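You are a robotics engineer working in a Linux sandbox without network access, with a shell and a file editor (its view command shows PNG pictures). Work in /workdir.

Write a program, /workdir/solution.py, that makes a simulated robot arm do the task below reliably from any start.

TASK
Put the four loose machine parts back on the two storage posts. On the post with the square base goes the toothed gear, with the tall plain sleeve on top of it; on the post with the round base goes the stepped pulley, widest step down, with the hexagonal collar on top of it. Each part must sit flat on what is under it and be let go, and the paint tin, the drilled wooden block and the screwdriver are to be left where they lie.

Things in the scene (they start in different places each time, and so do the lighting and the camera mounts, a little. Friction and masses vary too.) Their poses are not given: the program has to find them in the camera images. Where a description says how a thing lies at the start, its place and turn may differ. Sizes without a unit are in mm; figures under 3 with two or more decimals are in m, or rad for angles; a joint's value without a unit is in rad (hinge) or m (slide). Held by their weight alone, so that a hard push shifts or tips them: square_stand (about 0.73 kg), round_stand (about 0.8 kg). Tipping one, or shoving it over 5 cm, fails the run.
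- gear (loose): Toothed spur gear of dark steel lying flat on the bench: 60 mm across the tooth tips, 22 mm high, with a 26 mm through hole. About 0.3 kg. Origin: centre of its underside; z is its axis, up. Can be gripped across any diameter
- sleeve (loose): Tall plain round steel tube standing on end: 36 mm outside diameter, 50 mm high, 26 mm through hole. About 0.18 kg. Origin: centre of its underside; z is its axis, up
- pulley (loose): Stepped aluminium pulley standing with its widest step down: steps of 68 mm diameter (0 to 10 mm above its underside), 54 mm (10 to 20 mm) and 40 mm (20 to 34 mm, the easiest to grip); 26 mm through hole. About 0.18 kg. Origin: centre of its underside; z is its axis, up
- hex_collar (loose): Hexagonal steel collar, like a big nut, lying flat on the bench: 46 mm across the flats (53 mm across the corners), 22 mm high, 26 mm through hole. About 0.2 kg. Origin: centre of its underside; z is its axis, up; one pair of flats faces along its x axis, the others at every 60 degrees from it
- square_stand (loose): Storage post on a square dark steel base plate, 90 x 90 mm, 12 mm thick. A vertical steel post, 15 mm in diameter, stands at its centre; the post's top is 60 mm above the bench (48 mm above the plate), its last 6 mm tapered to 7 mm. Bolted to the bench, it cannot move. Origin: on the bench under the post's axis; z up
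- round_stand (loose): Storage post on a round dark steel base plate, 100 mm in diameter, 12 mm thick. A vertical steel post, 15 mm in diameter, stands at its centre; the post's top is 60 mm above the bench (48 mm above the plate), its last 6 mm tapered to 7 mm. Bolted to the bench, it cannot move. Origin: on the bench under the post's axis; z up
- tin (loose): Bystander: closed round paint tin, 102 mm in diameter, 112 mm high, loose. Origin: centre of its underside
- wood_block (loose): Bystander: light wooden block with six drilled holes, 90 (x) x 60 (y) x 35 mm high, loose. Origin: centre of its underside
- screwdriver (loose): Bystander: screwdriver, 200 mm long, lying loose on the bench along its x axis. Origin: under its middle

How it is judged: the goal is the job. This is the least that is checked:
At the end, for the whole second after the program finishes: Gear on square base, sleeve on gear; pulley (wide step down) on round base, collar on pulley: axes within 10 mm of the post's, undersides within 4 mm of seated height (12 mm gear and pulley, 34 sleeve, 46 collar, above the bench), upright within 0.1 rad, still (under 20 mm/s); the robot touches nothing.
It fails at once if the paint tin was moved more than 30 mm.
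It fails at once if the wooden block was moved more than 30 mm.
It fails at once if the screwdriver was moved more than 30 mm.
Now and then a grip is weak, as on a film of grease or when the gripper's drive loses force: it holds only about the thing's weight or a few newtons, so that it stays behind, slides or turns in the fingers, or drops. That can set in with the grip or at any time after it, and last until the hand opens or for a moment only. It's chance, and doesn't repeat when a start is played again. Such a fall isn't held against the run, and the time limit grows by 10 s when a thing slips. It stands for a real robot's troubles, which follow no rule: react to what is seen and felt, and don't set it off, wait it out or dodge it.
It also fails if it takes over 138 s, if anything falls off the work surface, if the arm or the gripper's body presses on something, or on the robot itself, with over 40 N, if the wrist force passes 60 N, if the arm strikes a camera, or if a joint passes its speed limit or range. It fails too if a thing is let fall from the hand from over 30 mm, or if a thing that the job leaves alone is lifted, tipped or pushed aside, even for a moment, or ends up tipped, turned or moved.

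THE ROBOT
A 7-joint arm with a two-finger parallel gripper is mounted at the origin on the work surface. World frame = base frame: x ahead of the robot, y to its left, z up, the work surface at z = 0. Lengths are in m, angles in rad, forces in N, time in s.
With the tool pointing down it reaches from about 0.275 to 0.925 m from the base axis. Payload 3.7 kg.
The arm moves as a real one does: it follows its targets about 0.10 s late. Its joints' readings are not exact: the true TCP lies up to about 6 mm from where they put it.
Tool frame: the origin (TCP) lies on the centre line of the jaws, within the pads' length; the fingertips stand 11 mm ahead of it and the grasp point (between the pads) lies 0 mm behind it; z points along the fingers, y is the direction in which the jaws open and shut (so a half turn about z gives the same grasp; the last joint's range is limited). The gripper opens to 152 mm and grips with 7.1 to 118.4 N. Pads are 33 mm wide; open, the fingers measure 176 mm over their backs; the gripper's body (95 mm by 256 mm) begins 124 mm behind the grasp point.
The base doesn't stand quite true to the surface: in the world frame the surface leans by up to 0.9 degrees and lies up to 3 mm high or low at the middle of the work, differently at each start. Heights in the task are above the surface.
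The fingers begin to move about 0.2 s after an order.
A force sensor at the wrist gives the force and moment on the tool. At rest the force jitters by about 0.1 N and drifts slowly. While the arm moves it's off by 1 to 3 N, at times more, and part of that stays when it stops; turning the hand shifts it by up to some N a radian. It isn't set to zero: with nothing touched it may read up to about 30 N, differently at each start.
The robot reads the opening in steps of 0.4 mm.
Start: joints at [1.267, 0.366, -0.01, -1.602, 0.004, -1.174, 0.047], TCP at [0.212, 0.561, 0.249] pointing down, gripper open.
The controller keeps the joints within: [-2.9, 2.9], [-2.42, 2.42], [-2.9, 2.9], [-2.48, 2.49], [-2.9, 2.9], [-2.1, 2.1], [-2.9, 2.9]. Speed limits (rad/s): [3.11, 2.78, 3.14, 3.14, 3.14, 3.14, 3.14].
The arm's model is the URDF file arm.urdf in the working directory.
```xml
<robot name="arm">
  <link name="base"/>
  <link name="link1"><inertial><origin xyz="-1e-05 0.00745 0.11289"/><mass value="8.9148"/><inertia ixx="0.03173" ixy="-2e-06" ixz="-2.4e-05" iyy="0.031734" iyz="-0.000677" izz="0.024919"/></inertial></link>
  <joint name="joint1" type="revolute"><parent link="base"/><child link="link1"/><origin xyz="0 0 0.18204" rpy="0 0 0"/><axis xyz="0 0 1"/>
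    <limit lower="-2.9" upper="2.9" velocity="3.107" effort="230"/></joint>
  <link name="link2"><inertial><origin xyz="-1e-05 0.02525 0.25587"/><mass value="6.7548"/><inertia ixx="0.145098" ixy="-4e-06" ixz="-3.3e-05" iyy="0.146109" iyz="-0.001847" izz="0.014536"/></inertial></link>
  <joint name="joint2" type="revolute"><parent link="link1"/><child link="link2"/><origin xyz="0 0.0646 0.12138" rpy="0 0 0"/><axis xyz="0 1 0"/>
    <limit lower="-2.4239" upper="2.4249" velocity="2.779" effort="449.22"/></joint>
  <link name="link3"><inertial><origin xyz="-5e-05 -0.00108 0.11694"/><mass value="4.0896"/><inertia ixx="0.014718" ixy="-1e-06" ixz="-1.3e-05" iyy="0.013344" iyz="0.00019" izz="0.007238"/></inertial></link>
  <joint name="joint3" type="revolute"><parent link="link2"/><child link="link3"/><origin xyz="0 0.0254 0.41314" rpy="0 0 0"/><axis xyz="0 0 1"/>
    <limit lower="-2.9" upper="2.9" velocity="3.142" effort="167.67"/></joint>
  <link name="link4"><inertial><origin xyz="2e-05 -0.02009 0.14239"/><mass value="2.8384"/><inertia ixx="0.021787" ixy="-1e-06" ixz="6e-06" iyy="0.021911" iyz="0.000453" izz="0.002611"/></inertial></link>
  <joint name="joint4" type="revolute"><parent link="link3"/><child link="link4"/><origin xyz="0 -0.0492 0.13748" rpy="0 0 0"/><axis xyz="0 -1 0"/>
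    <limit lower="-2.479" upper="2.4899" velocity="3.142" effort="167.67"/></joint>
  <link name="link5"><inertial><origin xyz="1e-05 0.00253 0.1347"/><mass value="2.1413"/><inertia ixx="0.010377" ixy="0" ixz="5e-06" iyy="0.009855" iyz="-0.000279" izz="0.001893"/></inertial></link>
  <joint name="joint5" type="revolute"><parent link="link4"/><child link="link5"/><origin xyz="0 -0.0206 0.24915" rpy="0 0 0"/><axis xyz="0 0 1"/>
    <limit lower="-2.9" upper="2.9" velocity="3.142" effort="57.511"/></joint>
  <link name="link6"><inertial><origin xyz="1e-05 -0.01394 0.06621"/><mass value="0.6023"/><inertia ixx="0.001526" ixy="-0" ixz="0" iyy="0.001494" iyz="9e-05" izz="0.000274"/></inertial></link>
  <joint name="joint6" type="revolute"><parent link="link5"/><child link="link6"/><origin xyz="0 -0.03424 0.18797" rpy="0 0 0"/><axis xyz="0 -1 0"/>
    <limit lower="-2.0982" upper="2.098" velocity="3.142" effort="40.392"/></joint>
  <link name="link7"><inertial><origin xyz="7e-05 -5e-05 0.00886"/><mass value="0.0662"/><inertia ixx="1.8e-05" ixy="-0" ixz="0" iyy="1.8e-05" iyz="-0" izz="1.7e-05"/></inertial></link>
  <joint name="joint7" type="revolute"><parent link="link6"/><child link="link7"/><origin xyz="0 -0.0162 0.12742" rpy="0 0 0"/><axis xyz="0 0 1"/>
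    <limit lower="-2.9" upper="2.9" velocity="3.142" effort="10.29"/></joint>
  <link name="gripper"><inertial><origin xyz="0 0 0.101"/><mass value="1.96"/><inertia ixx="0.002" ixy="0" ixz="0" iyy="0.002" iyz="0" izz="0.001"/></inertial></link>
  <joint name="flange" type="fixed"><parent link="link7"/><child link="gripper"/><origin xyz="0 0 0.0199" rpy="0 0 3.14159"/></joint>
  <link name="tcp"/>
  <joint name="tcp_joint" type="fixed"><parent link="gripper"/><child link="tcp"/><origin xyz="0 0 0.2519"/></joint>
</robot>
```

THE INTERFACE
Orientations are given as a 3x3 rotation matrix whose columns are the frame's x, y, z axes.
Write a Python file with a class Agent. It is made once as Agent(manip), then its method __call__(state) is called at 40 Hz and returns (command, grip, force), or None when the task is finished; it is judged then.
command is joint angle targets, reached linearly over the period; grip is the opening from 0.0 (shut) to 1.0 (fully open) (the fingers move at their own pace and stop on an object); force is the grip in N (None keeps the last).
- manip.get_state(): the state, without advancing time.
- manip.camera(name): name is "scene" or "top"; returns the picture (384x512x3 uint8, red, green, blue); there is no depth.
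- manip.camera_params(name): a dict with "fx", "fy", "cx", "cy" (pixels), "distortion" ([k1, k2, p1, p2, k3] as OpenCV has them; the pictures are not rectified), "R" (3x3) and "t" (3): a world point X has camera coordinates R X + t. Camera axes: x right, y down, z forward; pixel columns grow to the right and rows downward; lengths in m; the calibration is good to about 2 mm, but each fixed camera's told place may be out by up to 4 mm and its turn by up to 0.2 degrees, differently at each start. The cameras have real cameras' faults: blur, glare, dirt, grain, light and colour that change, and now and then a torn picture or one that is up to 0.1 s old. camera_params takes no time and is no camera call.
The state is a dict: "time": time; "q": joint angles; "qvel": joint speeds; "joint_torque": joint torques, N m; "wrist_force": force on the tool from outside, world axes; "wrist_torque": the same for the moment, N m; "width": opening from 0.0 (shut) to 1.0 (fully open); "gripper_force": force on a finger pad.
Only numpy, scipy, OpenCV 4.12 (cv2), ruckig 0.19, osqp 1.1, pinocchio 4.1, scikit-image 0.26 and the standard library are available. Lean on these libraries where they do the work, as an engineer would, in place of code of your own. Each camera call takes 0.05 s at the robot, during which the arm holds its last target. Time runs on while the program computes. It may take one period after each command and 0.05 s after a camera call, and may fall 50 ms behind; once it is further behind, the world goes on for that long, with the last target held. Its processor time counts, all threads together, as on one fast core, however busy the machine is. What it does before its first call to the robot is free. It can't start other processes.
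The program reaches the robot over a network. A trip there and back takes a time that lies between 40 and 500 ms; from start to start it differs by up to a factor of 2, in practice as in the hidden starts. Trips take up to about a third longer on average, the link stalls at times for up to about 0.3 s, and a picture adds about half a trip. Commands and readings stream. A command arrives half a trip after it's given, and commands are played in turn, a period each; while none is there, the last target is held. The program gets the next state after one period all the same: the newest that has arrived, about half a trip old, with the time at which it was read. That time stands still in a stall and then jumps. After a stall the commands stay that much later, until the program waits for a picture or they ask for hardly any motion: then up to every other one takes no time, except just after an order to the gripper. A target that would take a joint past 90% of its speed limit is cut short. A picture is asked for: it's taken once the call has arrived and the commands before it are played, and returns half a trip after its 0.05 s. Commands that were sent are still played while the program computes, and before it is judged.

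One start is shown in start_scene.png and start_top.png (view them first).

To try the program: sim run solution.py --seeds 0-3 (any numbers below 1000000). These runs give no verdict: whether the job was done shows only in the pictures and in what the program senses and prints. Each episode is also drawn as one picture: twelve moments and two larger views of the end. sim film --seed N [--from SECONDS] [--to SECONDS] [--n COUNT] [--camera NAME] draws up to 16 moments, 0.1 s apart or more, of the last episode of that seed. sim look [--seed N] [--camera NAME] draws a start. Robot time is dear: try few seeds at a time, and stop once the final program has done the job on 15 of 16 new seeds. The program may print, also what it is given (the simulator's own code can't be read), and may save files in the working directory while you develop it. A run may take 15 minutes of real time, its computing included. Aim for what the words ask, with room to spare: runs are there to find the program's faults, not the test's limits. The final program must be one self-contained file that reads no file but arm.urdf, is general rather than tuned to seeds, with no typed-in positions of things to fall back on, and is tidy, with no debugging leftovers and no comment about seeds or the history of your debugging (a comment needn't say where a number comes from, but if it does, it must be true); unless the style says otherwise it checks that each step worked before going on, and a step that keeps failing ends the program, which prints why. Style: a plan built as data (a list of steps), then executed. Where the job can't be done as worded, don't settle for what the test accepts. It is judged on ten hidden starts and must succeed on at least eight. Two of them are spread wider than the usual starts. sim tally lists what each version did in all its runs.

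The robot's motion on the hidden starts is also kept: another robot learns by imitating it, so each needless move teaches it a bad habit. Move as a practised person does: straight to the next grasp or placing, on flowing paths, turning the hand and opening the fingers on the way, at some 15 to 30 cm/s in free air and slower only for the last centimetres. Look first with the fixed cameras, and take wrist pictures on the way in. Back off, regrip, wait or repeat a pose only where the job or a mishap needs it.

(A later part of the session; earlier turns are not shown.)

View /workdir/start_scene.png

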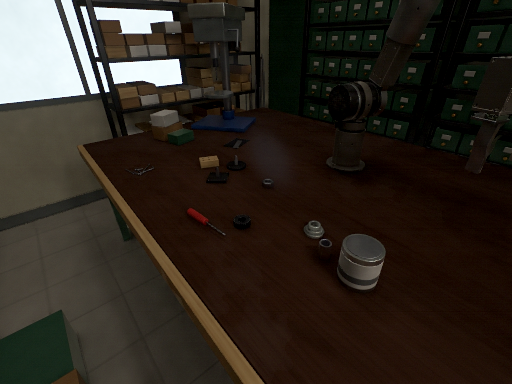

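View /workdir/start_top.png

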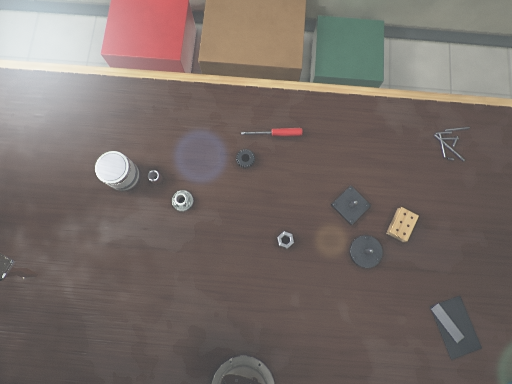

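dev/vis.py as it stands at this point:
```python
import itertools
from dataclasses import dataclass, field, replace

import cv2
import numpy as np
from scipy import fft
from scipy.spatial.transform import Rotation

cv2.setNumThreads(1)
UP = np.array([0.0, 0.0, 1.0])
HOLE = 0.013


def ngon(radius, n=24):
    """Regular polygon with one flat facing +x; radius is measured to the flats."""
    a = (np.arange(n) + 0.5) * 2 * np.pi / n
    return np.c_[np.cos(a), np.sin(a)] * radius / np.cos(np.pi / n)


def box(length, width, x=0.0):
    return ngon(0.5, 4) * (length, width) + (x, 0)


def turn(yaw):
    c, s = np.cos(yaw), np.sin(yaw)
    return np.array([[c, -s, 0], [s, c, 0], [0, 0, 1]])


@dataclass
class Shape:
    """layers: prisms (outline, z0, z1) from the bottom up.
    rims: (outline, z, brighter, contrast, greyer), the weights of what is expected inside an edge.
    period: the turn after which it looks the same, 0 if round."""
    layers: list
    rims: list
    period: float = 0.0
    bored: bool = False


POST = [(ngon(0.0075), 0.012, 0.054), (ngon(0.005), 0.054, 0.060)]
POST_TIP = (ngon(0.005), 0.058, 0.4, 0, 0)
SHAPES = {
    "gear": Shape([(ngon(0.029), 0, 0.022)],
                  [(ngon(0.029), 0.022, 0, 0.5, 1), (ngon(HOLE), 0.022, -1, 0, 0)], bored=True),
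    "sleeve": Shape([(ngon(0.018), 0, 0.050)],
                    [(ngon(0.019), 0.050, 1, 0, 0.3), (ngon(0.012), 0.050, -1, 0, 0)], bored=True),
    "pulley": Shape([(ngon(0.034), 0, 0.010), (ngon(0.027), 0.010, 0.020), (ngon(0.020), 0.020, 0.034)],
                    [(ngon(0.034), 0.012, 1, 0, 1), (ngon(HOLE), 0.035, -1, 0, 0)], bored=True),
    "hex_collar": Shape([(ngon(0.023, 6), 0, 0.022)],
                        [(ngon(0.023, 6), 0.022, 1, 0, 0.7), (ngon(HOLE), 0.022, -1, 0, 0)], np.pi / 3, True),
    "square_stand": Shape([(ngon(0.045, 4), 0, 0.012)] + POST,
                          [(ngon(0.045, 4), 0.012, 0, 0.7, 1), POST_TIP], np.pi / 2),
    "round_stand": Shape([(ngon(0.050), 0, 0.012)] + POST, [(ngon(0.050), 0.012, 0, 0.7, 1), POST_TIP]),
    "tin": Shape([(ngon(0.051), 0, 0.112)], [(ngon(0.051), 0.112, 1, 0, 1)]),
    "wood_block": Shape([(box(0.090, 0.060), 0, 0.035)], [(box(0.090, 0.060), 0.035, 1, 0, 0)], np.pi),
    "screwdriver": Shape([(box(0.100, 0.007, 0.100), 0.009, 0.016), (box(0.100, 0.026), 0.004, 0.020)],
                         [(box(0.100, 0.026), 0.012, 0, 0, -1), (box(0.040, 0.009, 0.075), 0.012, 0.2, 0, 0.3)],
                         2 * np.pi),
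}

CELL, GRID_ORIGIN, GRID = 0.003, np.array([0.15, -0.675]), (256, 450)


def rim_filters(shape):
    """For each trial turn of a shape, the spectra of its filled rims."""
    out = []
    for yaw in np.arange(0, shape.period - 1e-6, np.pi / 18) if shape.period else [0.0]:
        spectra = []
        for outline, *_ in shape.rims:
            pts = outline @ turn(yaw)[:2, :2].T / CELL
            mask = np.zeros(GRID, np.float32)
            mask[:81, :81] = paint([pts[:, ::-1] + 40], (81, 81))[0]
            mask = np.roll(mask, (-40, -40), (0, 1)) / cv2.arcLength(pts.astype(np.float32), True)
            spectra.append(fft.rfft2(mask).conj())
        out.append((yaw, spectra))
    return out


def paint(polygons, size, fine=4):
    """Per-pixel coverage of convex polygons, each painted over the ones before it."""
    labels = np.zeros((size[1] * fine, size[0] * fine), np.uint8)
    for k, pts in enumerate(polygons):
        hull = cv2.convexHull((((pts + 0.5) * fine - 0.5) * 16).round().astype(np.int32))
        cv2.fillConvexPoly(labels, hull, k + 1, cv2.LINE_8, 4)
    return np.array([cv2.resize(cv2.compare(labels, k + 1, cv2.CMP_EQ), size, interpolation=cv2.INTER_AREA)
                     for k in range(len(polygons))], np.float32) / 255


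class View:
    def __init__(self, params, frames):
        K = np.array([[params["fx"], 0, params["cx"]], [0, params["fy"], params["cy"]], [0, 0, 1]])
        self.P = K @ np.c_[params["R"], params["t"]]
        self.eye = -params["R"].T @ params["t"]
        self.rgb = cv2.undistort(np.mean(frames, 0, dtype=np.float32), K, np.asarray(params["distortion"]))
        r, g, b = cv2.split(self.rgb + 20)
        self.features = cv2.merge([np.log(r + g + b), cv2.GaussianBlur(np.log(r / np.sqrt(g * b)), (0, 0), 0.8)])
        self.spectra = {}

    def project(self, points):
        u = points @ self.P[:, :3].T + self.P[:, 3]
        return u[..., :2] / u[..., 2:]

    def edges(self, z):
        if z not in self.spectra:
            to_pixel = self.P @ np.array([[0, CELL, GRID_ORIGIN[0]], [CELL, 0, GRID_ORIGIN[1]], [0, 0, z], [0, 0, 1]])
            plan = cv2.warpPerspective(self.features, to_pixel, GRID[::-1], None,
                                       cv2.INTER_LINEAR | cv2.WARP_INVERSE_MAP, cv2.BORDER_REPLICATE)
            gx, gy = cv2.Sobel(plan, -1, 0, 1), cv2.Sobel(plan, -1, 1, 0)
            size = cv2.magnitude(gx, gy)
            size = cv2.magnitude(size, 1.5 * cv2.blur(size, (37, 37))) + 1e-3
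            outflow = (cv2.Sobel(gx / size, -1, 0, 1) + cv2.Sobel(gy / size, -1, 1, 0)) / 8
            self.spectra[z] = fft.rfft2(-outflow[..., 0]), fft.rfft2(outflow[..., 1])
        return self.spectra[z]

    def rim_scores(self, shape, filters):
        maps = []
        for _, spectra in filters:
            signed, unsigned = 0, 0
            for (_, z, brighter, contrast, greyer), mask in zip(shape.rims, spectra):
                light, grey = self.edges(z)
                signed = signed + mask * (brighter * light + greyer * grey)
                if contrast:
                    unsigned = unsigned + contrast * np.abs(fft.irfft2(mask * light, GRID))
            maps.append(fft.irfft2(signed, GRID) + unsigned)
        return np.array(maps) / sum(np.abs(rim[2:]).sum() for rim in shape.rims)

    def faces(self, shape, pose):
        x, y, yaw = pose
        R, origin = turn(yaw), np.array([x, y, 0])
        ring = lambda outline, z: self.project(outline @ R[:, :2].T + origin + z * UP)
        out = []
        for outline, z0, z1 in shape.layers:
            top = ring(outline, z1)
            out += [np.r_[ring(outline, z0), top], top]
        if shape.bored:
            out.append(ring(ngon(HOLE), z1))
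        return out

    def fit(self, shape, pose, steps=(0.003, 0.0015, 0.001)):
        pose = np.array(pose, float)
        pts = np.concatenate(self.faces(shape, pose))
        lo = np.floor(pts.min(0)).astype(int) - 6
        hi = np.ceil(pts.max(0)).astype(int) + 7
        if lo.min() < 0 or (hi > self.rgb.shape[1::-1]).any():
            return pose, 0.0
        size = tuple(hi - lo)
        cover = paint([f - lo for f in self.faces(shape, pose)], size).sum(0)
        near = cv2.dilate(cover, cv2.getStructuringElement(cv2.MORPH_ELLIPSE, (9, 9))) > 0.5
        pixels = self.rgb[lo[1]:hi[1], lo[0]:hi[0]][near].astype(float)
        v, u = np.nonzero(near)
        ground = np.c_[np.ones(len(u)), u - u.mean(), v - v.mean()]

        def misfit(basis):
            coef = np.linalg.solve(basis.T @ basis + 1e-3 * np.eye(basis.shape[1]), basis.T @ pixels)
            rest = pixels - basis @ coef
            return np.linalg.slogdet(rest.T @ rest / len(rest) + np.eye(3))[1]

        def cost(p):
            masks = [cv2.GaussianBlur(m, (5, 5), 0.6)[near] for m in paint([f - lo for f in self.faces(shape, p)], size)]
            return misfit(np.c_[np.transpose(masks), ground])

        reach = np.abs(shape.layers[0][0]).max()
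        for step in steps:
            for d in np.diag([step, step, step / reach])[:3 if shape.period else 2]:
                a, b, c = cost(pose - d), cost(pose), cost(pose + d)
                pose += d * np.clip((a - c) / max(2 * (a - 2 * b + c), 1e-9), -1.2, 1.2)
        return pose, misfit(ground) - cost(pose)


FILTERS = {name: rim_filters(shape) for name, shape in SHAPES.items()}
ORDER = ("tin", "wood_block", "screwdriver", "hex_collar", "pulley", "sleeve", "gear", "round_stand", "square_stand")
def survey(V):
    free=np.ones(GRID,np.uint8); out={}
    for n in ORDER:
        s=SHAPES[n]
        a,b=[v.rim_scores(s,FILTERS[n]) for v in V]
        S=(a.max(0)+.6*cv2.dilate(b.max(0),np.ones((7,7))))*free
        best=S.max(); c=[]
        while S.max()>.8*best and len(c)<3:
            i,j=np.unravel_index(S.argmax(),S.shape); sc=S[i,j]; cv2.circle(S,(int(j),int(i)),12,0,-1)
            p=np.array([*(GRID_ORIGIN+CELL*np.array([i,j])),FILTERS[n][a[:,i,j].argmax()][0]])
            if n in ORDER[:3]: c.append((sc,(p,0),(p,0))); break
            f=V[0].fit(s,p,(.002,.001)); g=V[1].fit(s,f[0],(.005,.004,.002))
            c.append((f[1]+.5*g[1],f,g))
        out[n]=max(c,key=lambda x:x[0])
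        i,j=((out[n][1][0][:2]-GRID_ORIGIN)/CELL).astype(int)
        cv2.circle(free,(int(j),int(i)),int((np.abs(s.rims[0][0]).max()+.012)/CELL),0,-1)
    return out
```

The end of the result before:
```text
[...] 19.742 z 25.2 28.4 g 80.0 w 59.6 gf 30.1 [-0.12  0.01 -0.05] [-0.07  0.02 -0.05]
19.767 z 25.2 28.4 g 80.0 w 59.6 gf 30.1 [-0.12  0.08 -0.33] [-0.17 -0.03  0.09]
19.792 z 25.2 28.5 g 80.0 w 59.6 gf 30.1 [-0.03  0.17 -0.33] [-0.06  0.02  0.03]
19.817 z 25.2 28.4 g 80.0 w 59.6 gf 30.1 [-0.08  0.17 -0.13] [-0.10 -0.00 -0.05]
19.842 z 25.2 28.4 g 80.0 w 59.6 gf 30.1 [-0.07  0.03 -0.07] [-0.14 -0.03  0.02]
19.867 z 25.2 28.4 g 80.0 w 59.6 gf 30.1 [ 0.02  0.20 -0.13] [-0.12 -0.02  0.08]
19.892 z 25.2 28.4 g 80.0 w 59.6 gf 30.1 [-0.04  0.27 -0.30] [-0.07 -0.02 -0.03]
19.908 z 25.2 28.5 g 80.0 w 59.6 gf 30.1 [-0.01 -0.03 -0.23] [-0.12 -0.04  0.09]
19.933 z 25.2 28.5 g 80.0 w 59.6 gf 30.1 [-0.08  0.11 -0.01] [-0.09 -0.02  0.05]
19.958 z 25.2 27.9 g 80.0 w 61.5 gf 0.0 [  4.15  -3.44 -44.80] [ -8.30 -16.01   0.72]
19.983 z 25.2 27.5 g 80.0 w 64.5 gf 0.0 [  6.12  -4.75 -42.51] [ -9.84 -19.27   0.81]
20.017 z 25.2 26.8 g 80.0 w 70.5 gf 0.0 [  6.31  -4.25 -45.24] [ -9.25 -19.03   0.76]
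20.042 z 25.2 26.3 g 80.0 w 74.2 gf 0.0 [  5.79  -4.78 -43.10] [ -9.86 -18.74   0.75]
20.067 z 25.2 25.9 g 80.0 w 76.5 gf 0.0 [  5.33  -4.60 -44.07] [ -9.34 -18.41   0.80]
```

```bash
cd /workdir; cat > solution.py <<'E'
"""Put the gear and sleeve on the square stand's post, the pulley and collar on the round stand's.

Things are found by matching their known shapes in both fixed cameras. One Kalman filter holds
their places together with the errors of the cameras, the bench and the joint readings, and learns
from what the fingers feel. The plan is a list of steps; a step that fails is replaced by recovery
steps, and a part that keeps failing ends the program.
"""
import itertools
from collections import Counter, deque
from dataclasses import dataclass, replace

import cv2
import numpy as np
import pinocchio as pin
from ruckig import ControlInterface, InputParameter, OutputParameter, Result, Ruckig
from scipy import fft
from scipy.interpolate import BPoly, CubicSpline
from scipy.spatial.transform import Rotation

cv2.setNumThreads(1)

DT = 0.025
UP = np.array([0.0, 0.0, 1.0])
POINT_DOWN = np.diag([1.0, -1.0, -1.0])
FULL_OPENING, FINGERTIP, SENSOR_TO_TCP = 0.152, 0.011, 0.252
BORE_RADIUS, PLATE_TOP, POST_TOP = 0.013, 0.012, 0.060

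# The grip is light on purpose: the arm is stiff, and a part that meets something then slides
# between the pads well before the wrist's force limit is reached.
CARRY_FORCE, SET_DOWN_FORCE = 16.0, 9.0
FREE_SPEED, NEAR_SPEED, THREAD_SPEED, TOUCH_SPEED, CLOSING_SPEED = 0.28, 0.08, 0.035, 0.012, 0.06
GRASP_GAP, RELEASE_GAP, CLEARANCE = 0.014, 0.008, 0.018
MAX_TRIES = 5


@dataclass(frozen=True)
class Part:
    stand: str
    seat: float  # height of its underside once placed
    width: float  # between the pads
    hold: float  # height of the TCP above its underside


PARTS = {
    "gear": Part("square_stand", 0.012, 0.060, 0.021),
    "sleeve": Part("square_stand", 0.034, 0.036, 0.037),
    "pulley": Part("round_stand", 0.012, 0.040, 0.035),
    "hex_collar": Part("round_stand", 0.046, 0.046, 0.021),
}
STANDS = ("square_stand", "round_stand")


class Mishap(Exception):
    """A step did not work; the steps named in remedy come before the part is tried again."""

    def __init__(self, reason, remedy=("find",)):
        super().__init__(reason)
        self.remedy = remedy


class Failure(Exception):
    """The job cannot go on."""


# ---------------------------------------------------------------- shapes

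def turn(yaw):
    return pin.exp3(yaw * UP)


def ngon(radius, n=24):
    """Regular polygon with a flat facing +x; the radius is measured to the flats."""
    angles = (np.arange(n) + 0.5) * 2 * np.pi / n
    return np.c_[np.cos(angles), np.sin(angles)] * radius / np.cos(np.pi / n)


def box(length, width, x=0.0):
    return ngon(0.5, 4) * (length, width) + (x, 0)


@dataclass(eq=False)
class Shape:
    """layers: prisms (outline, bottom, top), from the bench upwards.
    rims: (outline, height, brighter, contrast, greyer), weighting what is expected inside that edge.
    period: the turn after which the shape looks the same, 0 if it is round."""
    layers: list
    rims: list
    period: float = 0.0
    bored: bool = False

    @property
    def height(self):
        return self.layers[-1][2]

    @property
    def radius(self):
        return np.linalg.norm(self.rims[0][0], axis=1).max()

    @property
    def yaws(self):
        return np.arange(0, max(self.period, 0.1) - 1e-6, np.pi / 18)


POST = [(ngon(0.0075), PLATE_TOP, 0.054), (ngon(0.005), 0.054, POST_TOP)]
POST_TIP = (ngon(0.005), 0.058, 0.4, 0, 0)
BORE = ngon(BORE_RADIUS)
# In the order in which they are looked for: the least easily mistaken first.
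SHAPES = {
    "tin": Shape([(ngon(0.051), *band) for band in itertools.pairwise((0, 0.018, 0.040, 0.096, 0.112))],
                 [(ngon(0.051), 0.112, 1, 0, 1)]),
    "wood_block": Shape([(box(0.090, 0.060), 0, 0.035)], [(box(0.090, 0.060), 0.035, 1, 0, 0)], np.pi),
    "screwdriver": Shape([(box(0.100, 0.007, 0.100), 0.009, 0.016), (box(0.100, 0.026), 0.004, 0.022)],
                         [(box(0.100, 0.026), 0.012, 0, 0, -1), (box(0.040, 0.009, 0.075), 0.012, 0.2, 0, 0.3)],
                         2 * np.pi),
    "hex_collar": Shape([(ngon(0.023, 6), 0, 0.022)],
                        [(ngon(0.023, 6), 0.022, 1, 0, 0.7), (BORE, 0.022, -1, 0, 0)], np.pi / 3, bored=True),
    "pulley": Shape([(ngon(0.034), 0, 0.010), (ngon(0.027), 0.010, 0.020), (ngon(0.020), 0.020, 0.034)],
                    [(ngon(0.034), 0.012, 1, 0, 1), (BORE, 0.035, -1, 0, 0)], bored=True),
    "sleeve": Shape([(ngon(0.018), 0, 0.050)],
                    [(ngon(0.019), 0.050, 1, 0, 0.3), (ngon(0.012), 0.050, -1, 0, 0)], bored=True),
    "gear": Shape([(ngon(0.029), 0, 0.022)],
                  [(ngon(0.029), 0.022, 0, 0.5, 1), (BORE, 0.022, -1, 0, 0)], bored=True),
    "round_stand": Shape([(ngon(0.050), 0, PLATE_TOP)] + POST, [(ngon(0.050), PLATE_TOP, 0, 0.7, 1), POST_TIP]),
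    "square_stand": Shape([(ngon(0.045, 4), 0, PLATE_TOP)] + POST,
                          [(ngon(0.045, 4), PLATE_TOP, 0, 0.7, 1), POST_TIP], np.pi / 2),
}
FALLEN_SLEEVE = Shape([(box(0.050, 0.036), 0.012, 0.024), (box(0.050, 0.026), 0.024, 0.031),
                       (box(0.050, 0.012), 0.031, 0.036)],
                      [(box(0.050, 0.032), 0.022, 0, 0.5, 1)], np.pi)


@dataclass
class Thing:
    shape: Shape
    xy: np.ndarray
    yaw: float
    z: float = 0.0  # of its underside, above the bench

    def distance(self, points):
        """From each point to the thing, taking its layers as boxes or cylinders down to the bench."""
        local = (points - np.r_[self.xy, self.z]) @ turn(self.yaw)
        gaps = []
        for outline, _, top in self.shape.layers:
            if len(outline) == 4:
                excess = np.abs(local[..., :2] - outline.mean(0)) - np.ptp(outline, axis=0) / 2
                side = np.hypot(*np.moveaxis(excess.clip(0), -1, 0)) + excess.max(-1).clip(None, 0)
            else:
                side = np.hypot(local[..., 0], local[..., 1]) - np.hypot(*outline[0])
            gaps.append(np.maximum(side, local[..., 2] - top))
        return np.min(gaps, 0)


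# ---------------------------------------------------------------- vision

CELL, GRID_ORIGIN, GRID = 0.003, np.array([0.15, -0.675]), (256, 450)
CELLS = np.dstack([np.moveaxis(np.indices(GRID), 0, -1) * CELL + GRID_ORIGIN, np.zeros(GRID)]).astype(np.float32)


def paint(polygons, size, fine=4):
    """Per-pixel coverage of convex polygons, each painted over the ones before it."""
    labels = np.zeros((size[1] * fine, size[0] * fine), np.uint8)
    for k, points in enumerate(polygons):
        hull = cv2.convexHull((((points + 0.5) * fine - 0.5) * 16).round().astype(np.int32))
        cv2.fillConvexPoly(labels, hull, k + 1, cv2.LINE_8, 4)
    return np.array([cv2.resize(cv2.compare(labels, k + 1, cv2.CMP_EQ), size, interpolation=cv2.INTER_AREA)
                     for k in range(len(polygons))], np.float32) / 255


def rim_filter(outline, yaw, half=40):
    """Spectrum of a filled outline on the grid, per unit of its perimeter."""
    points = (outline @ turn(yaw)[:2, :2].T / CELL).astype(np.float32)
    mask = np.zeros(GRID, np.float32)
    mask[:2 * half, :2 * half] = paint([points[:, ::-1] + half], (2 * half, 2 * half))[0]
    return fft.rfft2(np.roll(mask, (-half, -half), (0, 1)) / cv2.arcLength(points, True)).conj()


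RIM_FILTERS = {shape: [[rim_filter(rim[0], yaw) for rim in shape.rims] for yaw in shape.yaws]
               for shape in (*SHAPES.values(), FALLEN_SLEEVE)}


@dataclass
class Sighting:
    """A shape fitted to one view; gain says how much better than bare bench it explains the pixels."""
    thing: Thing
    gain: float
    eye: np.ndarray


class View:
    """The mean of a few pictures from one camera, undistorted."""

    def __init__(self, params, frames):
        K = np.array([[params["fx"], 0, params["cx"]], [0, params["fy"], params["cy"]], [0, 0, 1]])
        self.P = K @ np.c_[params["R"], params["t"]]
        self.eye = -np.transpose(params["R"]) @ params["t"]
        self.rgb = cv2.undistort(np.mean(frames, 0, dtype=np.float32), K, np.asarray(params["distortion"]))
        r, g, b = cv2.split(self.rgb + 20)
        redness = cv2.GaussianBlur(np.log(r / np.sqrt(g * b)), (0, 0), 0.8)
        self.features = cv2.merge([np.log(r + g + b), redness])
        self.spectra = {}

    def edges(self, z):
        """Spectra which, summed inside an outline at height z, give how much of it is an edge
        that is brighter inside, and how much one that is greyer inside."""
        if z not in self.spectra:
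            to_world = np.array([[0, CELL, GRID_ORIGIN[0]], [CELL, 0, GRID_ORIGIN[1]], [0, 0, z], [0, 0, 1]])
            plan = cv2.warpPerspective(self.features, self.P @ to_world, GRID[::-1], None,
                                       cv2.INTER_LINEAR | cv2.WARP_INVERSE_MAP, cv2.BORDER_REPLICATE)
            gx, gy = cv2.Sobel(plan, -1, 0, 1), cv2.Sobel(plan, -1, 1, 0)
            size = cv2.magnitude(gx, gy)
            size = cv2.magnitude(size, 1.5 * cv2.blur(size, (37, 37))) + 1e-3
            divergence = (cv2.Sobel(gx / size, -1, 0, 1) + cv2.Sobel(gy / size, -1, 1, 0)) / 8
            self.spectra[z] = fft.rfft2(-divergence[..., 0]), fft.rfft2(divergence[..., 1])
        return self.spectra[z]

    def rim_scores(self, shape):
        """How well the shape's rims match (at most 1), for each of its trial yaws and each grid cell."""
        maps = []
        for filters in RIM_FILTERS[shape]:
            signed = unsigned = 0
            for (_, z, brighter, contrast, greyer), rim in zip(shape.rims, filters):
                light, grey = self.edges(z)
                signed = signed + rim * (brighter * light + greyer * grey)
                if contrast:
                    unsigned = unsigned + contrast * np.abs(fft.irfft2(rim * light, GRID))
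            maps.append(fft.irfft2(signed, GRID) + unsigned)
        return np.array(maps) / np.float32(sum(np.abs(rim[2:]).sum() for rim in shape.rims))

    def faces(self, thing, pose):
        """The thing's sides, tops and bore in pixels, from back to front, at a pose (x, y, yaw)."""
        P = self.P @ pin.SE3(turn(pose[2]), np.r_[pose[:2], thing.z]).homogeneous

        def ring(outline, z):
            pixels = outline @ P[:, :2].T + z * P[:, 2] + P[:, 3]
            return pixels[:, :2] / pixels[:, 2:]

        faces = []
        for outline, bottom, top in thing.shape.layers:
            lid = ring(outline, top)
            faces += [np.vstack([ring(outline, bottom), lid]), lid]
        return faces + [ring(BORE, thing.shape.height)] * thing.shape.bored

    def fit(self, thing, steps):
        """Shift and turn the thing until its faces, each of one free colour, best explain the picture."""
        pose = np.r_[thing.xy, thing.yaw]
        corners = np.vstack(self.faces(thing, pose))
        low, high = corners.min(0).astype(int) - 6, corners.max(0).astype(int) + 8
        if low.min() < 0 or (high > self.rgb.shape[1::-1]).any():
            return Sighting(thing, 0.0, self.eye)

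        def masks(at):
            return paint([face - low for face in self.faces(thing, at)], tuple(high - low))

        near = cv2.dilate(masks(pose).sum(0), cv2.getStructuringElement(cv2.MORPH_ELLIPSE, (9, 9))) > 0.5
        pixels = self.rgb[low[1]:high[1], low[0]:high[0]][near].astype(float)
        bench = np.c_[np.ones(len(pixels)), np.argwhere(near)]

        def misfit(basis):
            colours = np.linalg.solve(basis.T @ basis + 1e-3 * np.eye(basis.shape[1]), basis.T @ pixels)
            rest = pixels - basis @ colours
            return np.linalg.slogdet(rest.T @ rest / len(rest) + np.eye(3))[1]

        def cost(at):
            return misfit(np.column_stack([cv2.GaussianBlur(m, (5, 5), 0.6)[near] for m in masks(at)] + [bench]))

        for step in steps:
            for d in np.diag([step, step, step / thing.shape.radius])[:3 if thing.shape.period else 2]:
                before, here, after = cost(pose - d), cost(pose), cost(pose + d)
                pose += d * np.clip((before - after) / max(2 * (before - 2 * here + after), 1e-9), -1.2, 1.2)
        return Sighting(replace(thing, xy=pose[:2], yaw=pose[2]), misfit(bench) - cost(pose), self.eye)


def fit_both(views, thing):
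    top = views[0].fit(thing, (0.002, 0.001))
    return top, views[1].fit(top.thing, (0.005, 0.004, 0.002))


def evidence(sightings):
    return sightings[0].gain + 0.5 * sightings[1].gain


def detect(views, shape, allowed):
    """The top and scene sightings of the best match to a shape among the allowed grid cells."""
    top, scene = (view.rim_scores(shape) for view in views)
    score = (top.max(0) + 0.6 * cv2.dilate(scene.max(0), np.ones((7, 7)))) * allowed
    enough, found = 0.8 * score.max(), []
    while len(found) < 3 and score.max() >= enough:
        i, j = np.unravel_index(score.argmax(), GRID)
        found.append(fit_both(views, Thing(shape, CELLS[i, j, :2].astype(float), shape.yaws[top[:, i, j].argmax()])))
        cv2.circle(score, (int(j), int(i)), round((shape.radius + 0.015) / CELL), 0, -1)
    return max(found, key=evidence)


def survey(views):
    """Sightings of everything on the bench."""
    allowed, found = np.ones(GRID, bool), {}
    for name, shape in SHAPES.items():
        found[name] = detect(views, shape, allowed)
        best = max(found[name], key=lambda sighting: sighting.gain)
        if best.gain < 1.0:
            raise Failure(f"the {name} cannot be seen")
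        allowed &= best.thing.distance(CELLS) > 0.012
    return found


# ---------------------------------------------------------------- estimation

class Estimate:
    """Kalman filter over the camera mounts' errors, the bench plane, the joint offsets and the things'
    places. Quantities are handled as rows that multiply the state, whose first entry is a constant 1."""
    CAMERAS, BENCH, JOINTS = (slice(1, 7), slice(7, 13)), slice(13, 16), slice(16, 23)

    def __init__(self, middle):
        self.middle = middle
        self.places = {name: slice(23 + 2 * k, 25 + 2 * k) for k, name in enumerate(SHAPES)}
        sigma = np.r_[0, ([0.002] * 3 + [0.0017] * 3) * 2, 0.002, 0.007, 0.007, [0.002] * 7, [1] * 2 * len(SHAPES)]
        self.P = np.diag(sigma ** 2)
        self.x = np.eye(len(sigma))[0]

    def constant(self, vector):
        rows = np.zeros((len(vector), len(self.x)))
        rows[:, 0] = vector
        return rows

    def point(self, name, xy, z=0.0):
        """The point on a thing's axis z above the bench; xy is roughly where the thing is."""
        rows = self.constant(z * UP)
        rows[:2, self.places[name]] = np.eye(2)
        rows[2, self.BENCH] = 1, *(xy - self.middle)
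        return rows

    def tcp(self, position, jacobian):
        """Where the TCP truly is when the joints' readings put it at position."""
        rows = self.constant(position)
        rows[:, self.JOINTS] = jacobian[:3]
        return rows

    def observe(self, rows, measured, sigma):
        """Take in a measurement, trusting it less the more surprising it is."""
        error = measured - rows @ self.x
        spread = rows @ self.P @ rows.T + sigma ** 2 * np.eye(len(rows))
        spread *= max(1, error @ np.linalg.solve(spread, error) / 9)
        gain = self.P @ rows.T @ np.linalg.inv(spread)
        self.x = self.x + gain @ error
        self.P = self.P - gain @ spread @ gain.T

    def see(self, name, camera, sighting):
        thing = sighting.thing
        z = thing.z + thing.shape.rims[0][1]
        ray = np.r_[thing.xy, z] - sighting.eye
        rows = self.point(name, thing.xy)
        rows[:, self.CAMERAS[camera]] = np.c_[np.eye(3), -pin.skew(ray)]
        sigma = (0.0005, 0.001)[camera] * (1 + np.exp(2 * (2.2 - sighting.gain))) * (1 if name in PARTS or name in STANDS else 4)
        self.observe(np.c_[np.eye(2), -ray[:2] / ray[2]] @ rows, thing.xy, sigma)

    def moved(self, name, sigma):
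        """The thing may have shifted by about sigma."""
        self.P[self.places[name], self.places[name]] += sigma ** 2 * np.eye(2)


# ---------------------------------------------------------------- kinematics and paths

class Arm:
    def __init__(self):
        self.model = pin.buildModelFromUrdf("arm.urdf")
        self.data = self.model.createData()
        self.frame = self.model.getFrameId("tcp")

    def pose(self, q):
        pin.framesForwardKinematics(self.model, self.data, q)
        return self.data.oMf[self.frame].translation.copy(), self.data.oMf[self.frame].rotation.copy()

    def jacobian(self, q):
        return pin.computeFrameJacobian(self.model, self.data, q, self.frame, pin.LOCAL_WORLD_ALIGNED)

    def solve(self, q, position, rotation, iterations=3):
        """Joint angles for a pose, from a guess nearby. Joint 3 stays put, which keeps the elbow up."""
        for _ in range(iterations):
            p, R = self.pose(q)
            J = self.jacobian(q) * [1, 1, 0, 1, 1, 1, 1]
            error = np.r_[position - p, pin.log3(rotation @ R.T)]
            q = q + np.linalg.solve(J.T @ J + 1e-5 * np.eye(7), J.T @ error).clip(-0.4, 0.4)
        return q

    def reach(self, q, position, rotation):
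        """As solve, for a pose far from the guess; None if it is out of range."""
        q = self.solve(q, position, rotation, 12)
        reached = np.linalg.norm(self.pose(q)[0] - position) < 1e-3
        return q if reached and self.within_limits(q) else None

    def within_limits(self, q):
        return bool(np.all(np.abs(q) < self.model.upperPositionLimit - 0.08))

    def hides(self, q, eye, points):
        """Which of the points the arm, taken as a chain of balls, hides from a camera."""
        p, R = self.pose(q)
        joints = [self.data.oMi[k].translation for k in (2, 4, 6)] + [p - 0.17 * R[:, 2]]
        balls = [(centre, 0.11) for a, b in itertools.pairwise(joints) for centre in np.linspace(a, b, 5)]
        rays = points - eye
        rays = rays / np.linalg.norm(rays, axis=-1, keepdims=True)
        hidden = np.zeros(points.shape[:-1], bool)
        for centre, radius in balls + [(joints[-1], 0.14), (p - 0.04 * R[:, 2], 0.06)]:
            hidden |= rays @ (centre - eye) > np.sqrt(max(np.sum((centre - eye) ** 2) - radius ** 2, 0))
        return hidden


def hand_points(opening):
    """Points on the fingers and the underside of the gripper's body, in the tool frame."""
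    fingers = [(x * half_width, side * (opening / 2 + y * thickness), z)
               for z, half_width, thickness in ((FINGERTIP, 0.0165, 0.012), (-0.02, 0.018, 0.014),
                                                (-0.05, 0.022, 0.020), (-0.085, 0.024, 0.020))
               for side in (-1, 1) for x in (-1, 0, 1) for y in (0, 1)]
    body = [(x, y, z) for x in (-0.048, 0.048) for y in np.linspace(-0.128, 0.128, 5) for z in (-0.124, -0.2)]
    return np.array(fingers + body)


def clearance(points, things):
    """The least distance to any thing, over the last axis but one of points."""
    return np.min([thing.distance(points).min(-1) for thing in things], 0)


class Route:
    """Straight up, over in one arc while the hand turns, and straight down. Its length counts turning too."""

    def __init__(self, start, goal, rise, fall, arch):
        (p0, self.R0), (p1, R1) = start, goal
        self.rotation_vector = pin.log3(R1 @ self.R0.T)
        a, b = p0 + rise * UP, p1 + fall * UP
        over_b = b + arch * UP
        over_a = a + arch * UP if rise else a + [0.3, 0.3, 0] * (b - a) + max(over_b[2] - a[2], 0) * UP
        controls = np.c_[[a, (a + over_a) / 2, over_a, over_b, (b + over_b) / 2, b], [0, 0, 0, 1, 1, 1]]
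        arc = BPoly(controls[:, None], [0, 1])(np.linspace(0, 1, 60))
        radii = np.linalg.norm(arc[:, :2], axis=1)
        shortfall = max(min(0.34, radii[0], radii[-1]) - radii.min(), 0)
        arc[:, :2] *= (1 + shortfall * 4 * arc[:, 3] * (1 - arc[:, 3]) / radii)[:, None]
        samples = np.vstack([np.linspace(np.r_[p0, 0], arc[0], int(np.ceil(rise / 0.003)), endpoint=False), arc,
                             np.linspace(arc[-1], np.r_[p1, 1], int(np.ceil(fall / 0.002)) + 1)[1:]])
        metric = np.array([1, 1, 1, 0.2 * np.linalg.norm(self.rotation_vector)])
        self.s = np.r_[0, np.cumsum(np.linalg.norm(np.diff(samples, axis=0) * metric, axis=1) + 1e-9)]
        self.curve = CubicSpline(self.s, samples)
        self.length, self.rise = self.s[-1], rise

    def pose(self, s):
        sample = self.curve(s)
        return sample[:3], pin.exp3(sample[3] * self.rotation_vector) @ self.R0

    def sweep(self, points):
        """Tool-frame points at even steps along the route."""
        samples = self.curve(np.linspace(0, self.length, 45))
        R = Rotation.from_rotvec(samples[:, 3:] * self.rotation_vector).as_matrix() @ self.R0
        return points @ R.transpose(0, 2, 1) + samples[:, None, :3]

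    def speeds(self, zones):
        """Speed limit at each sample: for the bends, for the zones (from, to, speed), given as
        distances before the end, and for braking into both."""
        limit = np.minimum(FREE_SPEED, np.sqrt(1.2 / (np.linalg.norm(self.curve(self.s, 2)[:, :3], axis=1) + 1e-6)))
        left = self.length - self.s
        for far, near, speed in zones:
            limit = np.where((left <= far) & (left >= near), np.minimum(limit, speed), limit)
        reserve = limit ** 2 + 2 * 0.55 * self.s
        return np.sqrt(np.minimum.accumulate(reserve[::-1])[::-1] - 2 * 0.55 * self.s)


# ---------------------------------------------------------------- the plan and its execution

@dataclass(frozen=True)
class Step:
    action: str
    part: str = ""


@dataclass
class Hold:
    """How a part sits in the hand."""
    name: str
    underside: np.ndarray  # centre of its underside in the tool frame, as rows of the estimate
    upright: np.ndarray  # a tool rotation that holds it upright
    width: float


def make_plan(things, start):
    """Pick and place each part, the lower one of a stack first, in the order with the least travel."""
    def stackable(order):
        return all(PARTS[a].seat < PARTS[b].seat for a, b in itertools.combinations(order, 2)
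                   if PARTS[a].stand == PARTS[b].stand)

    def travel(order):
        stops = [start] + [things[name].xy for part in order for name in (part, PARTS[part].stand)]
        return np.linalg.norm(np.diff(stops, axis=0), axis=1).sum()

    order = min(filter(stackable, itertools.permutations(PARTS)), key=travel)
    return [Step(action, part) for part in order for action in ("pick", "place")] + [Step("withdraw")]


class Agent:
    def __init__(self, manip):
        self.manip = manip
        self.arm = Arm()
        self.states = deque(maxlen=60)
        self.q = None
        self.opening, self.force = FULL_OPENING, CARRY_FORCE
        self.things, self.placed = {}, set()
        self.estimate = self.hold = self.lost_at = None
        self.tries = Counter()
        self.script = self.run()

    def __call__(self, state):
        if not self.states or state["time"] > self.states[-1]["time"]:
            self.states.append(state)
        try:
            next(self.script)
        except StopIteration:
            return None
        return self.q, self.opening / FULL_OPENING, self.force

    def run(self):
        self.q = np.array(self.states[-1]["q"])
        try:
            self.look_around()
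            plan = deque(make_plan(self.things, self.target[0][:2]))
            while plan:
                step = plan.popleft()
                if step.part in self.placed:
                    continue
                try:
                    yield from getattr(self, step.action)(step.part)
                except Mishap as mishap:
                    print(f"{self.states[-1]['time']:.1f} s, {step.action} {step.part}: {mishap}")
                    self.tries[step.part] += 1
                    if self.tries[step.part] >= MAX_TRIES:
                        raise Failure(f"the {step.part} keeps failing: {mishap}") from mishap
                    again = [Step(action, step.part) for action in (*mishap.remedy, "pick", "place")]
                    plan = deque(again + [later for later in plan if later.part != step.part])
            print("All four parts are on their posts.")
        except Failure as failure:
            print(f"Stopped: {failure}.")

    # ---- readings

    @property
    def target(self):
        return self.arm.pose(self.q)

    @property
    def measured(self):
        return self.arm.pose(self.states[-1]["q"])

    @property
    def width(self):
        return self.states[-1]["width"] * FULL_OPENING

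    def wrench(self, count):
        """Median wrist force and moment over the latest readings."""
        return np.median([np.r_[s["wrist_force"], s["wrist_torque"]] for s in list(self.states)[-count:]], 0)

    def true_tcp(self, q):
        return self.estimate.tcp(self.arm.pose(q)[0], self.arm.jacobian(q))

    def dropped(self):
        return self.hold is not None and self.width < self.hold.width - 0.005

    def others(self, *names):
        return [thing for name, thing in self.things.items() if name not in names]

    def take_views(self, cameras=("top", "scene")):
        return [View(self.manip.camera_params(name), [self.manip.camera(name) for _ in range(3)]) for name in cameras]

    def record(self, name, sightings):
        """Take a thing's top and scene sightings into the estimate."""
        for camera, sighting in enumerate(sightings):
            self.estimate.see(name, camera, sighting)
        self.things[name] = replace(sightings[0].thing)
        for known, thing in self.things.items():
            if known not in self.placed:
                thing.xy = self.estimate.x[self.estimate.places[known]].copy()

    def look_around(self):
        found = survey(self.take_views())
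        self.estimate = Estimate(np.mean([top.thing.xy for top, _ in found.values()], 0))
        for name in sorted(found, key=lambda name: -found[name][1].gain):
            self.record(name, found[name])

    # ---- motion

    def wait(self, done, timeout):
        for _ in range(round(timeout / DT)):
            if done():
                return True
            yield
        return False

    def carried_points(self):
        """Rims of the held part, in the tool frame."""
        rims = [np.c_[outline[::3] if len(outline) > 6 else outline, np.full(8 if len(outline) > 6 else 6, z)]
                for outline, *heights in SHAPES[self.hold.name].layers for z in heights]
        return np.vstack(rims) @ self.hold.upright + self.hold.underside @ self.estimate.x

    def aim(self, goal, rotation):
        """The TCP target and joint angles that bring the true TCP to goal (rows of the estimate)."""
        position = goal @ self.estimate.x
        q = self.arm.reach(self.q, position, rotation)
        if q is None:
            return None, None
        return 2 * position - self.true_tcp(q) @ self.estimate.x, q

    def plan_route(self, goal, rise, fall, opening):
        """The lowest route to goal that keeps clear of everything, or None if the joints cannot follow it."""
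        start = self.target
        points = hand_points(opening)
        if self.hold:
            points = np.vstack([points, self.carried_points()])
        things = self.others(self.hold and self.hold.name)
        arch = np.clip(0.2 * np.linalg.norm(goal[0] - start[0]), 0.02, 0.05)
        best = None
        for extra_rise, extra_fall in sorted(itertools.product((0, 0.025, 0.055, 0.10), repeat=2), key=sum):
            route = Route(start, goal, rise + extra_rise, fall + extra_fall, arch)
            swept = route.sweep(points)
            steps = np.linspace(0, route.length, len(swept))
            on_arc = (steps > route.rise) & (steps < route.length - fall - extra_fall)
            room = clearance(swept[on_arc], things).min(initial=1.0) if on_arc.any() else 1.0
            if best is None or room > best[0] + 0.002:
                best = room, route
            if room >= (0.012 if self.hold else CLEARANCE):
                break
        q = self.q
        for s in np.linspace(0, best[1].length, 40):
            previous, q = q, self.arm.solve(q, *best[1].pose(s))
            if not self.arm.within_limits(q) or np.abs(q - previous).max() > 8 * best[1].length / 39:
                return None
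        return best[1]

    def first_route(self, goals, rise, fall, opening):
        """A route to the first of the goals that can be reached, and that goal's index."""
        for index, goal in enumerate(goals):
            route = self.plan_route(goal, rise, fall, opening)
            if route:
                return route, index
        raise Failure("the arm cannot get to where it has to go")

    def follow(self, route, zones=(), opening=None, guard=None):
        """Move along a route, opening the fingers once they are clear. Stops at once if guard, which may
        also return a sideways offset, says "stop"; brakes if the held part is lost."""
        limits = route.speeds(zones)
        timer, now, ahead = Ruckig(1, DT), InputParameter(1), OutputParameter(1)
        now.target_position, now.max_acceleration, now.max_jerk = [route.length], [1.0], [10.0]
        result, lost = Result.Working, False
        while result == Result.Working:
            s, speed = now.current_position[0], now.current_velocity[0]
            now.max_velocity = [np.interp([s, s + 0.06 * speed], route.s, limits).min()]
            result = timer.update(now, ahead)
            ahead.pass_to_input(now)
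            position, rotation = route.pose(min(ahead.new_position[0], route.length))
            self.q = self.arm.solve(self.q, position + (guard.offset if guard else 0), rotation)
            if opening and s >= route.rise:
                self.opening = opening
            yield
            if not lost and self.dropped():
                lost, self.lost_at = True, self.measured[0]
                now.control_interface = ControlInterface.Velocity
            if guard and not lost and guard.touched():
                return
        if lost:
            self.hold = None
            raise Mishap("it slipped out of the fingers")

    def shift(self, offset, speed):
        """A short straight move."""
        position, rotation = self.target
        timer, now, ahead = Ruckig(1, DT), InputParameter(1), OutputParameter(1)
        length = np.linalg.norm(offset) + 1e-9
        now.target_position, now.max_velocity, now.max_acceleration, now.max_jerk = [length], [speed], [1.0], [10.0]
        result = Result.Working
        while result == Result.Working:
            result = timer.update(now, ahead)
            ahead.pass_to_input(now)
            self.q = self.arm.solve(self.q, position + offset * ahead.new_position[0] / length, rotation)
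            yield

    def rise_needed(self):
        """How far the open hand has to go straight up to be above whatever is between or beside its fingers."""
        position, rotation = self.target
        lowest = (hand_points(self.width) @ rotation[2]).min() + position[2]
        tops = [thing.z + thing.shape.height for thing in self.things.values()
                if np.linalg.norm(thing.xy - position[:2]) < 0.03]
        return max(max(tops, default=0) + 0.014 - lowest, 0)

    # ---- steps

    def grasps(self, name):
        """Ways to grip a part: (tool rotation, the rotation that then holds it upright, the TCP's
        offset and the offset of the part's underside, both from the bench under the part's middle)."""
        thing, current = self.things[name], self.target[1]
        if thing.shape is FALLEN_SLEEVE:
            for yaw, flip in itertools.product((thing.yaw, thing.yaw + np.pi), (0, np.pi)):
                along, across = turn(yaw).T[:2]
                rotation = pin.exp3(-np.pi / 4 * across) @ turn(yaw + flip) @ POINT_DOWN
                yield (rotation, pin.exp3(np.pi / 2 * across) @ rotation,
                       (thing.z + 0.026) * UP - 0.003 * along, (thing.z + 0.018) * UP + 0.025 * along)
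            return
        if thing.shape.period:
            yaws = thing.yaw + np.pi / 2 + np.arange(6) * np.pi / 3
        else:
            yaws = np.arctan2(current[1, 0], current[0, 0]) + np.arange(24) * np.pi / 12
        for yaw in yaws:
            rotation = turn(yaw) @ POINT_DOWN
            yield rotation, rotation, (thing.z + PARTS[name].hold) * UP, thing.z * UP

    def awkwardness(self, position, rotation, points, things):
        """Cost of putting the hand somewhere: nearness to things, turning, and winding up the last joint."""
        room = clearance(points @ rotation.T + position, things)
        heading = turn(np.arctan2(position[1], position[0]))[:, 0]
        return (150 * max(CLEARANCE - room, 0) + np.linalg.norm(pin.log3(rotation @ self.target[1].T)) * 0.3
                + max(-heading @ rotation[:, 0], 0))

    def pick(self, name):
        part, thing = PARTS[name], self.things[name]
        opening = part.width + 2 * GRASP_GAP
        seated = np.r_[self.things[part.stand].xy, part.seat + part.hold]
        base = self.estimate.point(name, thing.xy)

        def cost(grasp):
            at_post = clearance(hand_points(part.width + 2 * RELEASE_GAP) @ grasp[1].T + seated,
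                                self.others(name, part.stand, *[n for n in self.placed if PARTS[n].stand == part.stand]))
            return (self.awkwardness(np.r_[thing.xy, 0] + grasp[2], grasp[0], hand_points(opening), self.others(name))
                    + 50 * max(CLEARANCE - at_post, 0))

        options = [(self.aim(base + self.estimate.constant(grasp[2]), grasp[0])[0], grasp)
                   for grasp in sorted(self.grasps(name), key=cost)[:8]]
        options = [option for option in options if option[0] is not None]
        fall = thing.shape.height + FINGERTIP - part.hold + 0.012 if thing.shape is not FALLEN_SLEEVE else 0.04
        route, index = self.first_route([(p, grasp[0]) for p, grasp in options], self.rise_needed(), fall, opening)
        rotation, upright, _, underside = options[index][1]
        zones = [(fall, 0, NEAR_SPEED)]
        self.force = CARRY_FORCE
        yield from self.follow(route, zones, opening)

        offset = yield from self.close(part.width)
        self.lost_at = self.measured[0]
        if abs(self.width - part.width) > 0.005:
            raise Mishap(f"the fingers closed to {1000 * self.width:.0f} mm")
        from_tcp = rotation.T @ (base + self.estimate.constant(underside) - self.true_tcp(self.states[-1]["q"]))
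        if offset is not None:
            self.estimate.observe(from_tcp[1:2], offset, 0.001)
        from_tcp[1] = 0
        self.hold = Hold(name, from_tcp, upright, self.width)

    def close(self, width):
        """Close on a part. Returns how far off centre it stood along the jaws' axis, known from how long
        one pad pushed it before the other arrived, or None if that was not felt clearly."""
        began = self.states[-1]["time"]
        for _ in range(round(2.5 / DT)):
            self.opening = self.opening - CLOSING_SPEED * DT if self.opening > width - 0.006 else 0.0
            yield
            if self.states[-1]["gripper_force"] > 0.6 * CARRY_FORCE or self.width < width - 0.01:
                break
        self.opening = 0.0
        states = [state for state in self.states if state["time"] >= began]
        free = [k for k, state in enumerate(states) if state["gripper_force"] < 0.02]
        if len(free) < 5:
            return None
        first = next((k for k in range(len(states)) if k not in free), len(states) - 1)
        pushing = [s for s in states[first:] if s["width"] * FULL_OPENING > self.width + 0.0012]
        if not pushing:
            return 0.0
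        moment = (np.mean([s["wrist_torque"] for s in pushing], 0)
                  - np.median([s["wrist_torque"] for s in states[max(first - 4, 0):max(first, 1)]], 0)) @ self.target[1][:, 0]
        if abs(moment) < 0.02:
            return None
        touch = np.mean([s["width"] for s in states[max(first - 1, 0):first + 1]]) * FULL_OPENING
        return -np.sign(moment) * (touch - self.width) / 2

    def over_post(self, z, rotation):
        """The TCP target and joint angles that put the held part's underside on its post's axis at height z."""
        stand = PARTS[self.hold.name].stand
        return self.aim(self.estimate.point(stand, self.things[stand].xy, z) - rotation @ self.hold.underside, rotation)

    def place(self, name):
        part, hold = PARTS[name], self.hold
        overtravel, depth = 0.005, POST_TOP - part.seat
        opening = part.width + 2 * RELEASE_GAP
        beside = self.others(name, part.stand, *[n for n in self.placed if PARTS[n].stand == part.stand])

        def cost(rotation):
            position = np.r_[self.things[part.stand].xy, part.seat] - rotation @ hold.underside @ self.estimate.x
            return self.awkwardness(position, rotation, hand_points(opening), beside)

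        rotations = sorted((turn(k * np.pi / 12) @ hold.upright for k in range(24)), key=cost)
        rise = self.rise_needed() - 0.006
        for _ in range(3):
            goals = [(self.over_post(part.seat - overtravel, rotation)[0], rotation) for rotation in rotations]
            goals = [goal for goal in goals if goal[0] is not None]
            route, index = self.first_route(goals, max(rise, 0.005), overtravel + depth + 0.016, hold.width)
            position, rotation = goals[index]
            tip = overtravel + depth
            guard = Threading(self, position[2] + tip, position[2] + overtravel)
            zones = [(tip + 0.009, tip - 0.009, THREAD_SPEED), (tip, 0, NEAR_SPEED), (overtravel + 0.003, 0, TOUCH_SPEED)]
            self.force = CARRY_FORCE
            yield from self.follow(route, zones, guard=guard)
            yield from self.wait(lambda: guard.contact is not None or guard.touched(), 0.4)
            height = self.measured[0][2] - guard.seat
            if guard.contact is None or height < max(0.007, depth - 0.016):
                break
            print(f"{self.states[-1]['time']:.1f} s, place {name}: it landed on the post's tip")
            yield from self.feel_for_post(guard)
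            rotations, rise = [rotation], 0.0
        else:
            raise Mishap("it will not go onto the post", ("park", "find"))

        yield from self.let_go(opening)
        self.lost_at = self.measured[0]
        self.things[name] = Thing(SHAPES[name], self.things[part.stand].xy, 0.0, part.seat)
        if guard.contact is None or abs(height) > 0.005:
            raise Mishap("it was not felt to sit at its height")
        self.placed.add(name)

    def feel_for_post(self, guard):
        """The part has landed on the post's tip: learn where that is from the moment, and lift off it."""
        stand = PARTS[self.hold.name].stand
        yield from self.wait(lambda: False, 0.15)
        wrench = self.wrench(3) - guard.rest
        if wrench[2] < guard.contact[2]:
            wrench = guard.contact
        position, rotation = self.measured
        sensor = -SENSOR_TO_TCP * rotation[:, 2]
        drop = (rotation @ self.hold.underside @ self.estimate.x - sensor)[2]
        where = sensor[:2] + (drop * wrench[:2] + [-wrench[4], wrench[3]]) / wrench[2]
        self.estimate.moved(stand, 0.004)
        post = self.estimate.point(stand, self.things[stand].xy) - self.true_tcp(self.states[-1]["q"])
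        self.estimate.observe(post[:2], where, 0.003)
        yield from self.shift((position[2] + 0.008 - self.target[0][2]) * UP, NEAR_SPEED)

    def let_go(self, opening):
        """Stop pressing and open the fingers."""
        position, rotation = self.target
        self.q = self.arm.solve(self.q, np.r_[position[:2], max(position[2], self.measured[0][2])], rotation)
        width, self.hold, self.opening = self.width, None, opening
        if not (yield from self.wait(lambda: self.width > min(width + 0.002, opening - 0.002), 2.0)):
            raise Failure("the fingers do not open")

    def park(self, name):
        raise Failure("park")
        yield

    def find(self, name):
        raise Failure("find")
        yield

    def withdraw(self, _):
        yield from self.shift((self.rise_needed() + 0.03) * UP, 0.2)
        yield from self.wait(lambda: abs(self.measured[0][2] - self.target[0][2]) < 0.005, 1.0)


class Threading:
    """Watches the wrist while a part goes down a post: gives way sideways, and reports being stopped."""

    def __init__(self, agent, tip, seat):
        self.agent, self.tip, self.seat = agent, tip, seat
        self.rest = self.contact = None
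        self.offset, self.drift = np.zeros(3), deque()

    def touched(self):
        agent = self.agent
        position, target = agent.measured[0], agent.target[0]
        if self.rest is None:
            if target[2] < self.tip + 0.009 and position[2] < self.tip + 0.005 and agent.arrived_over:
                self.rest = agent.wrench(5)
            return False
        return False
E
```

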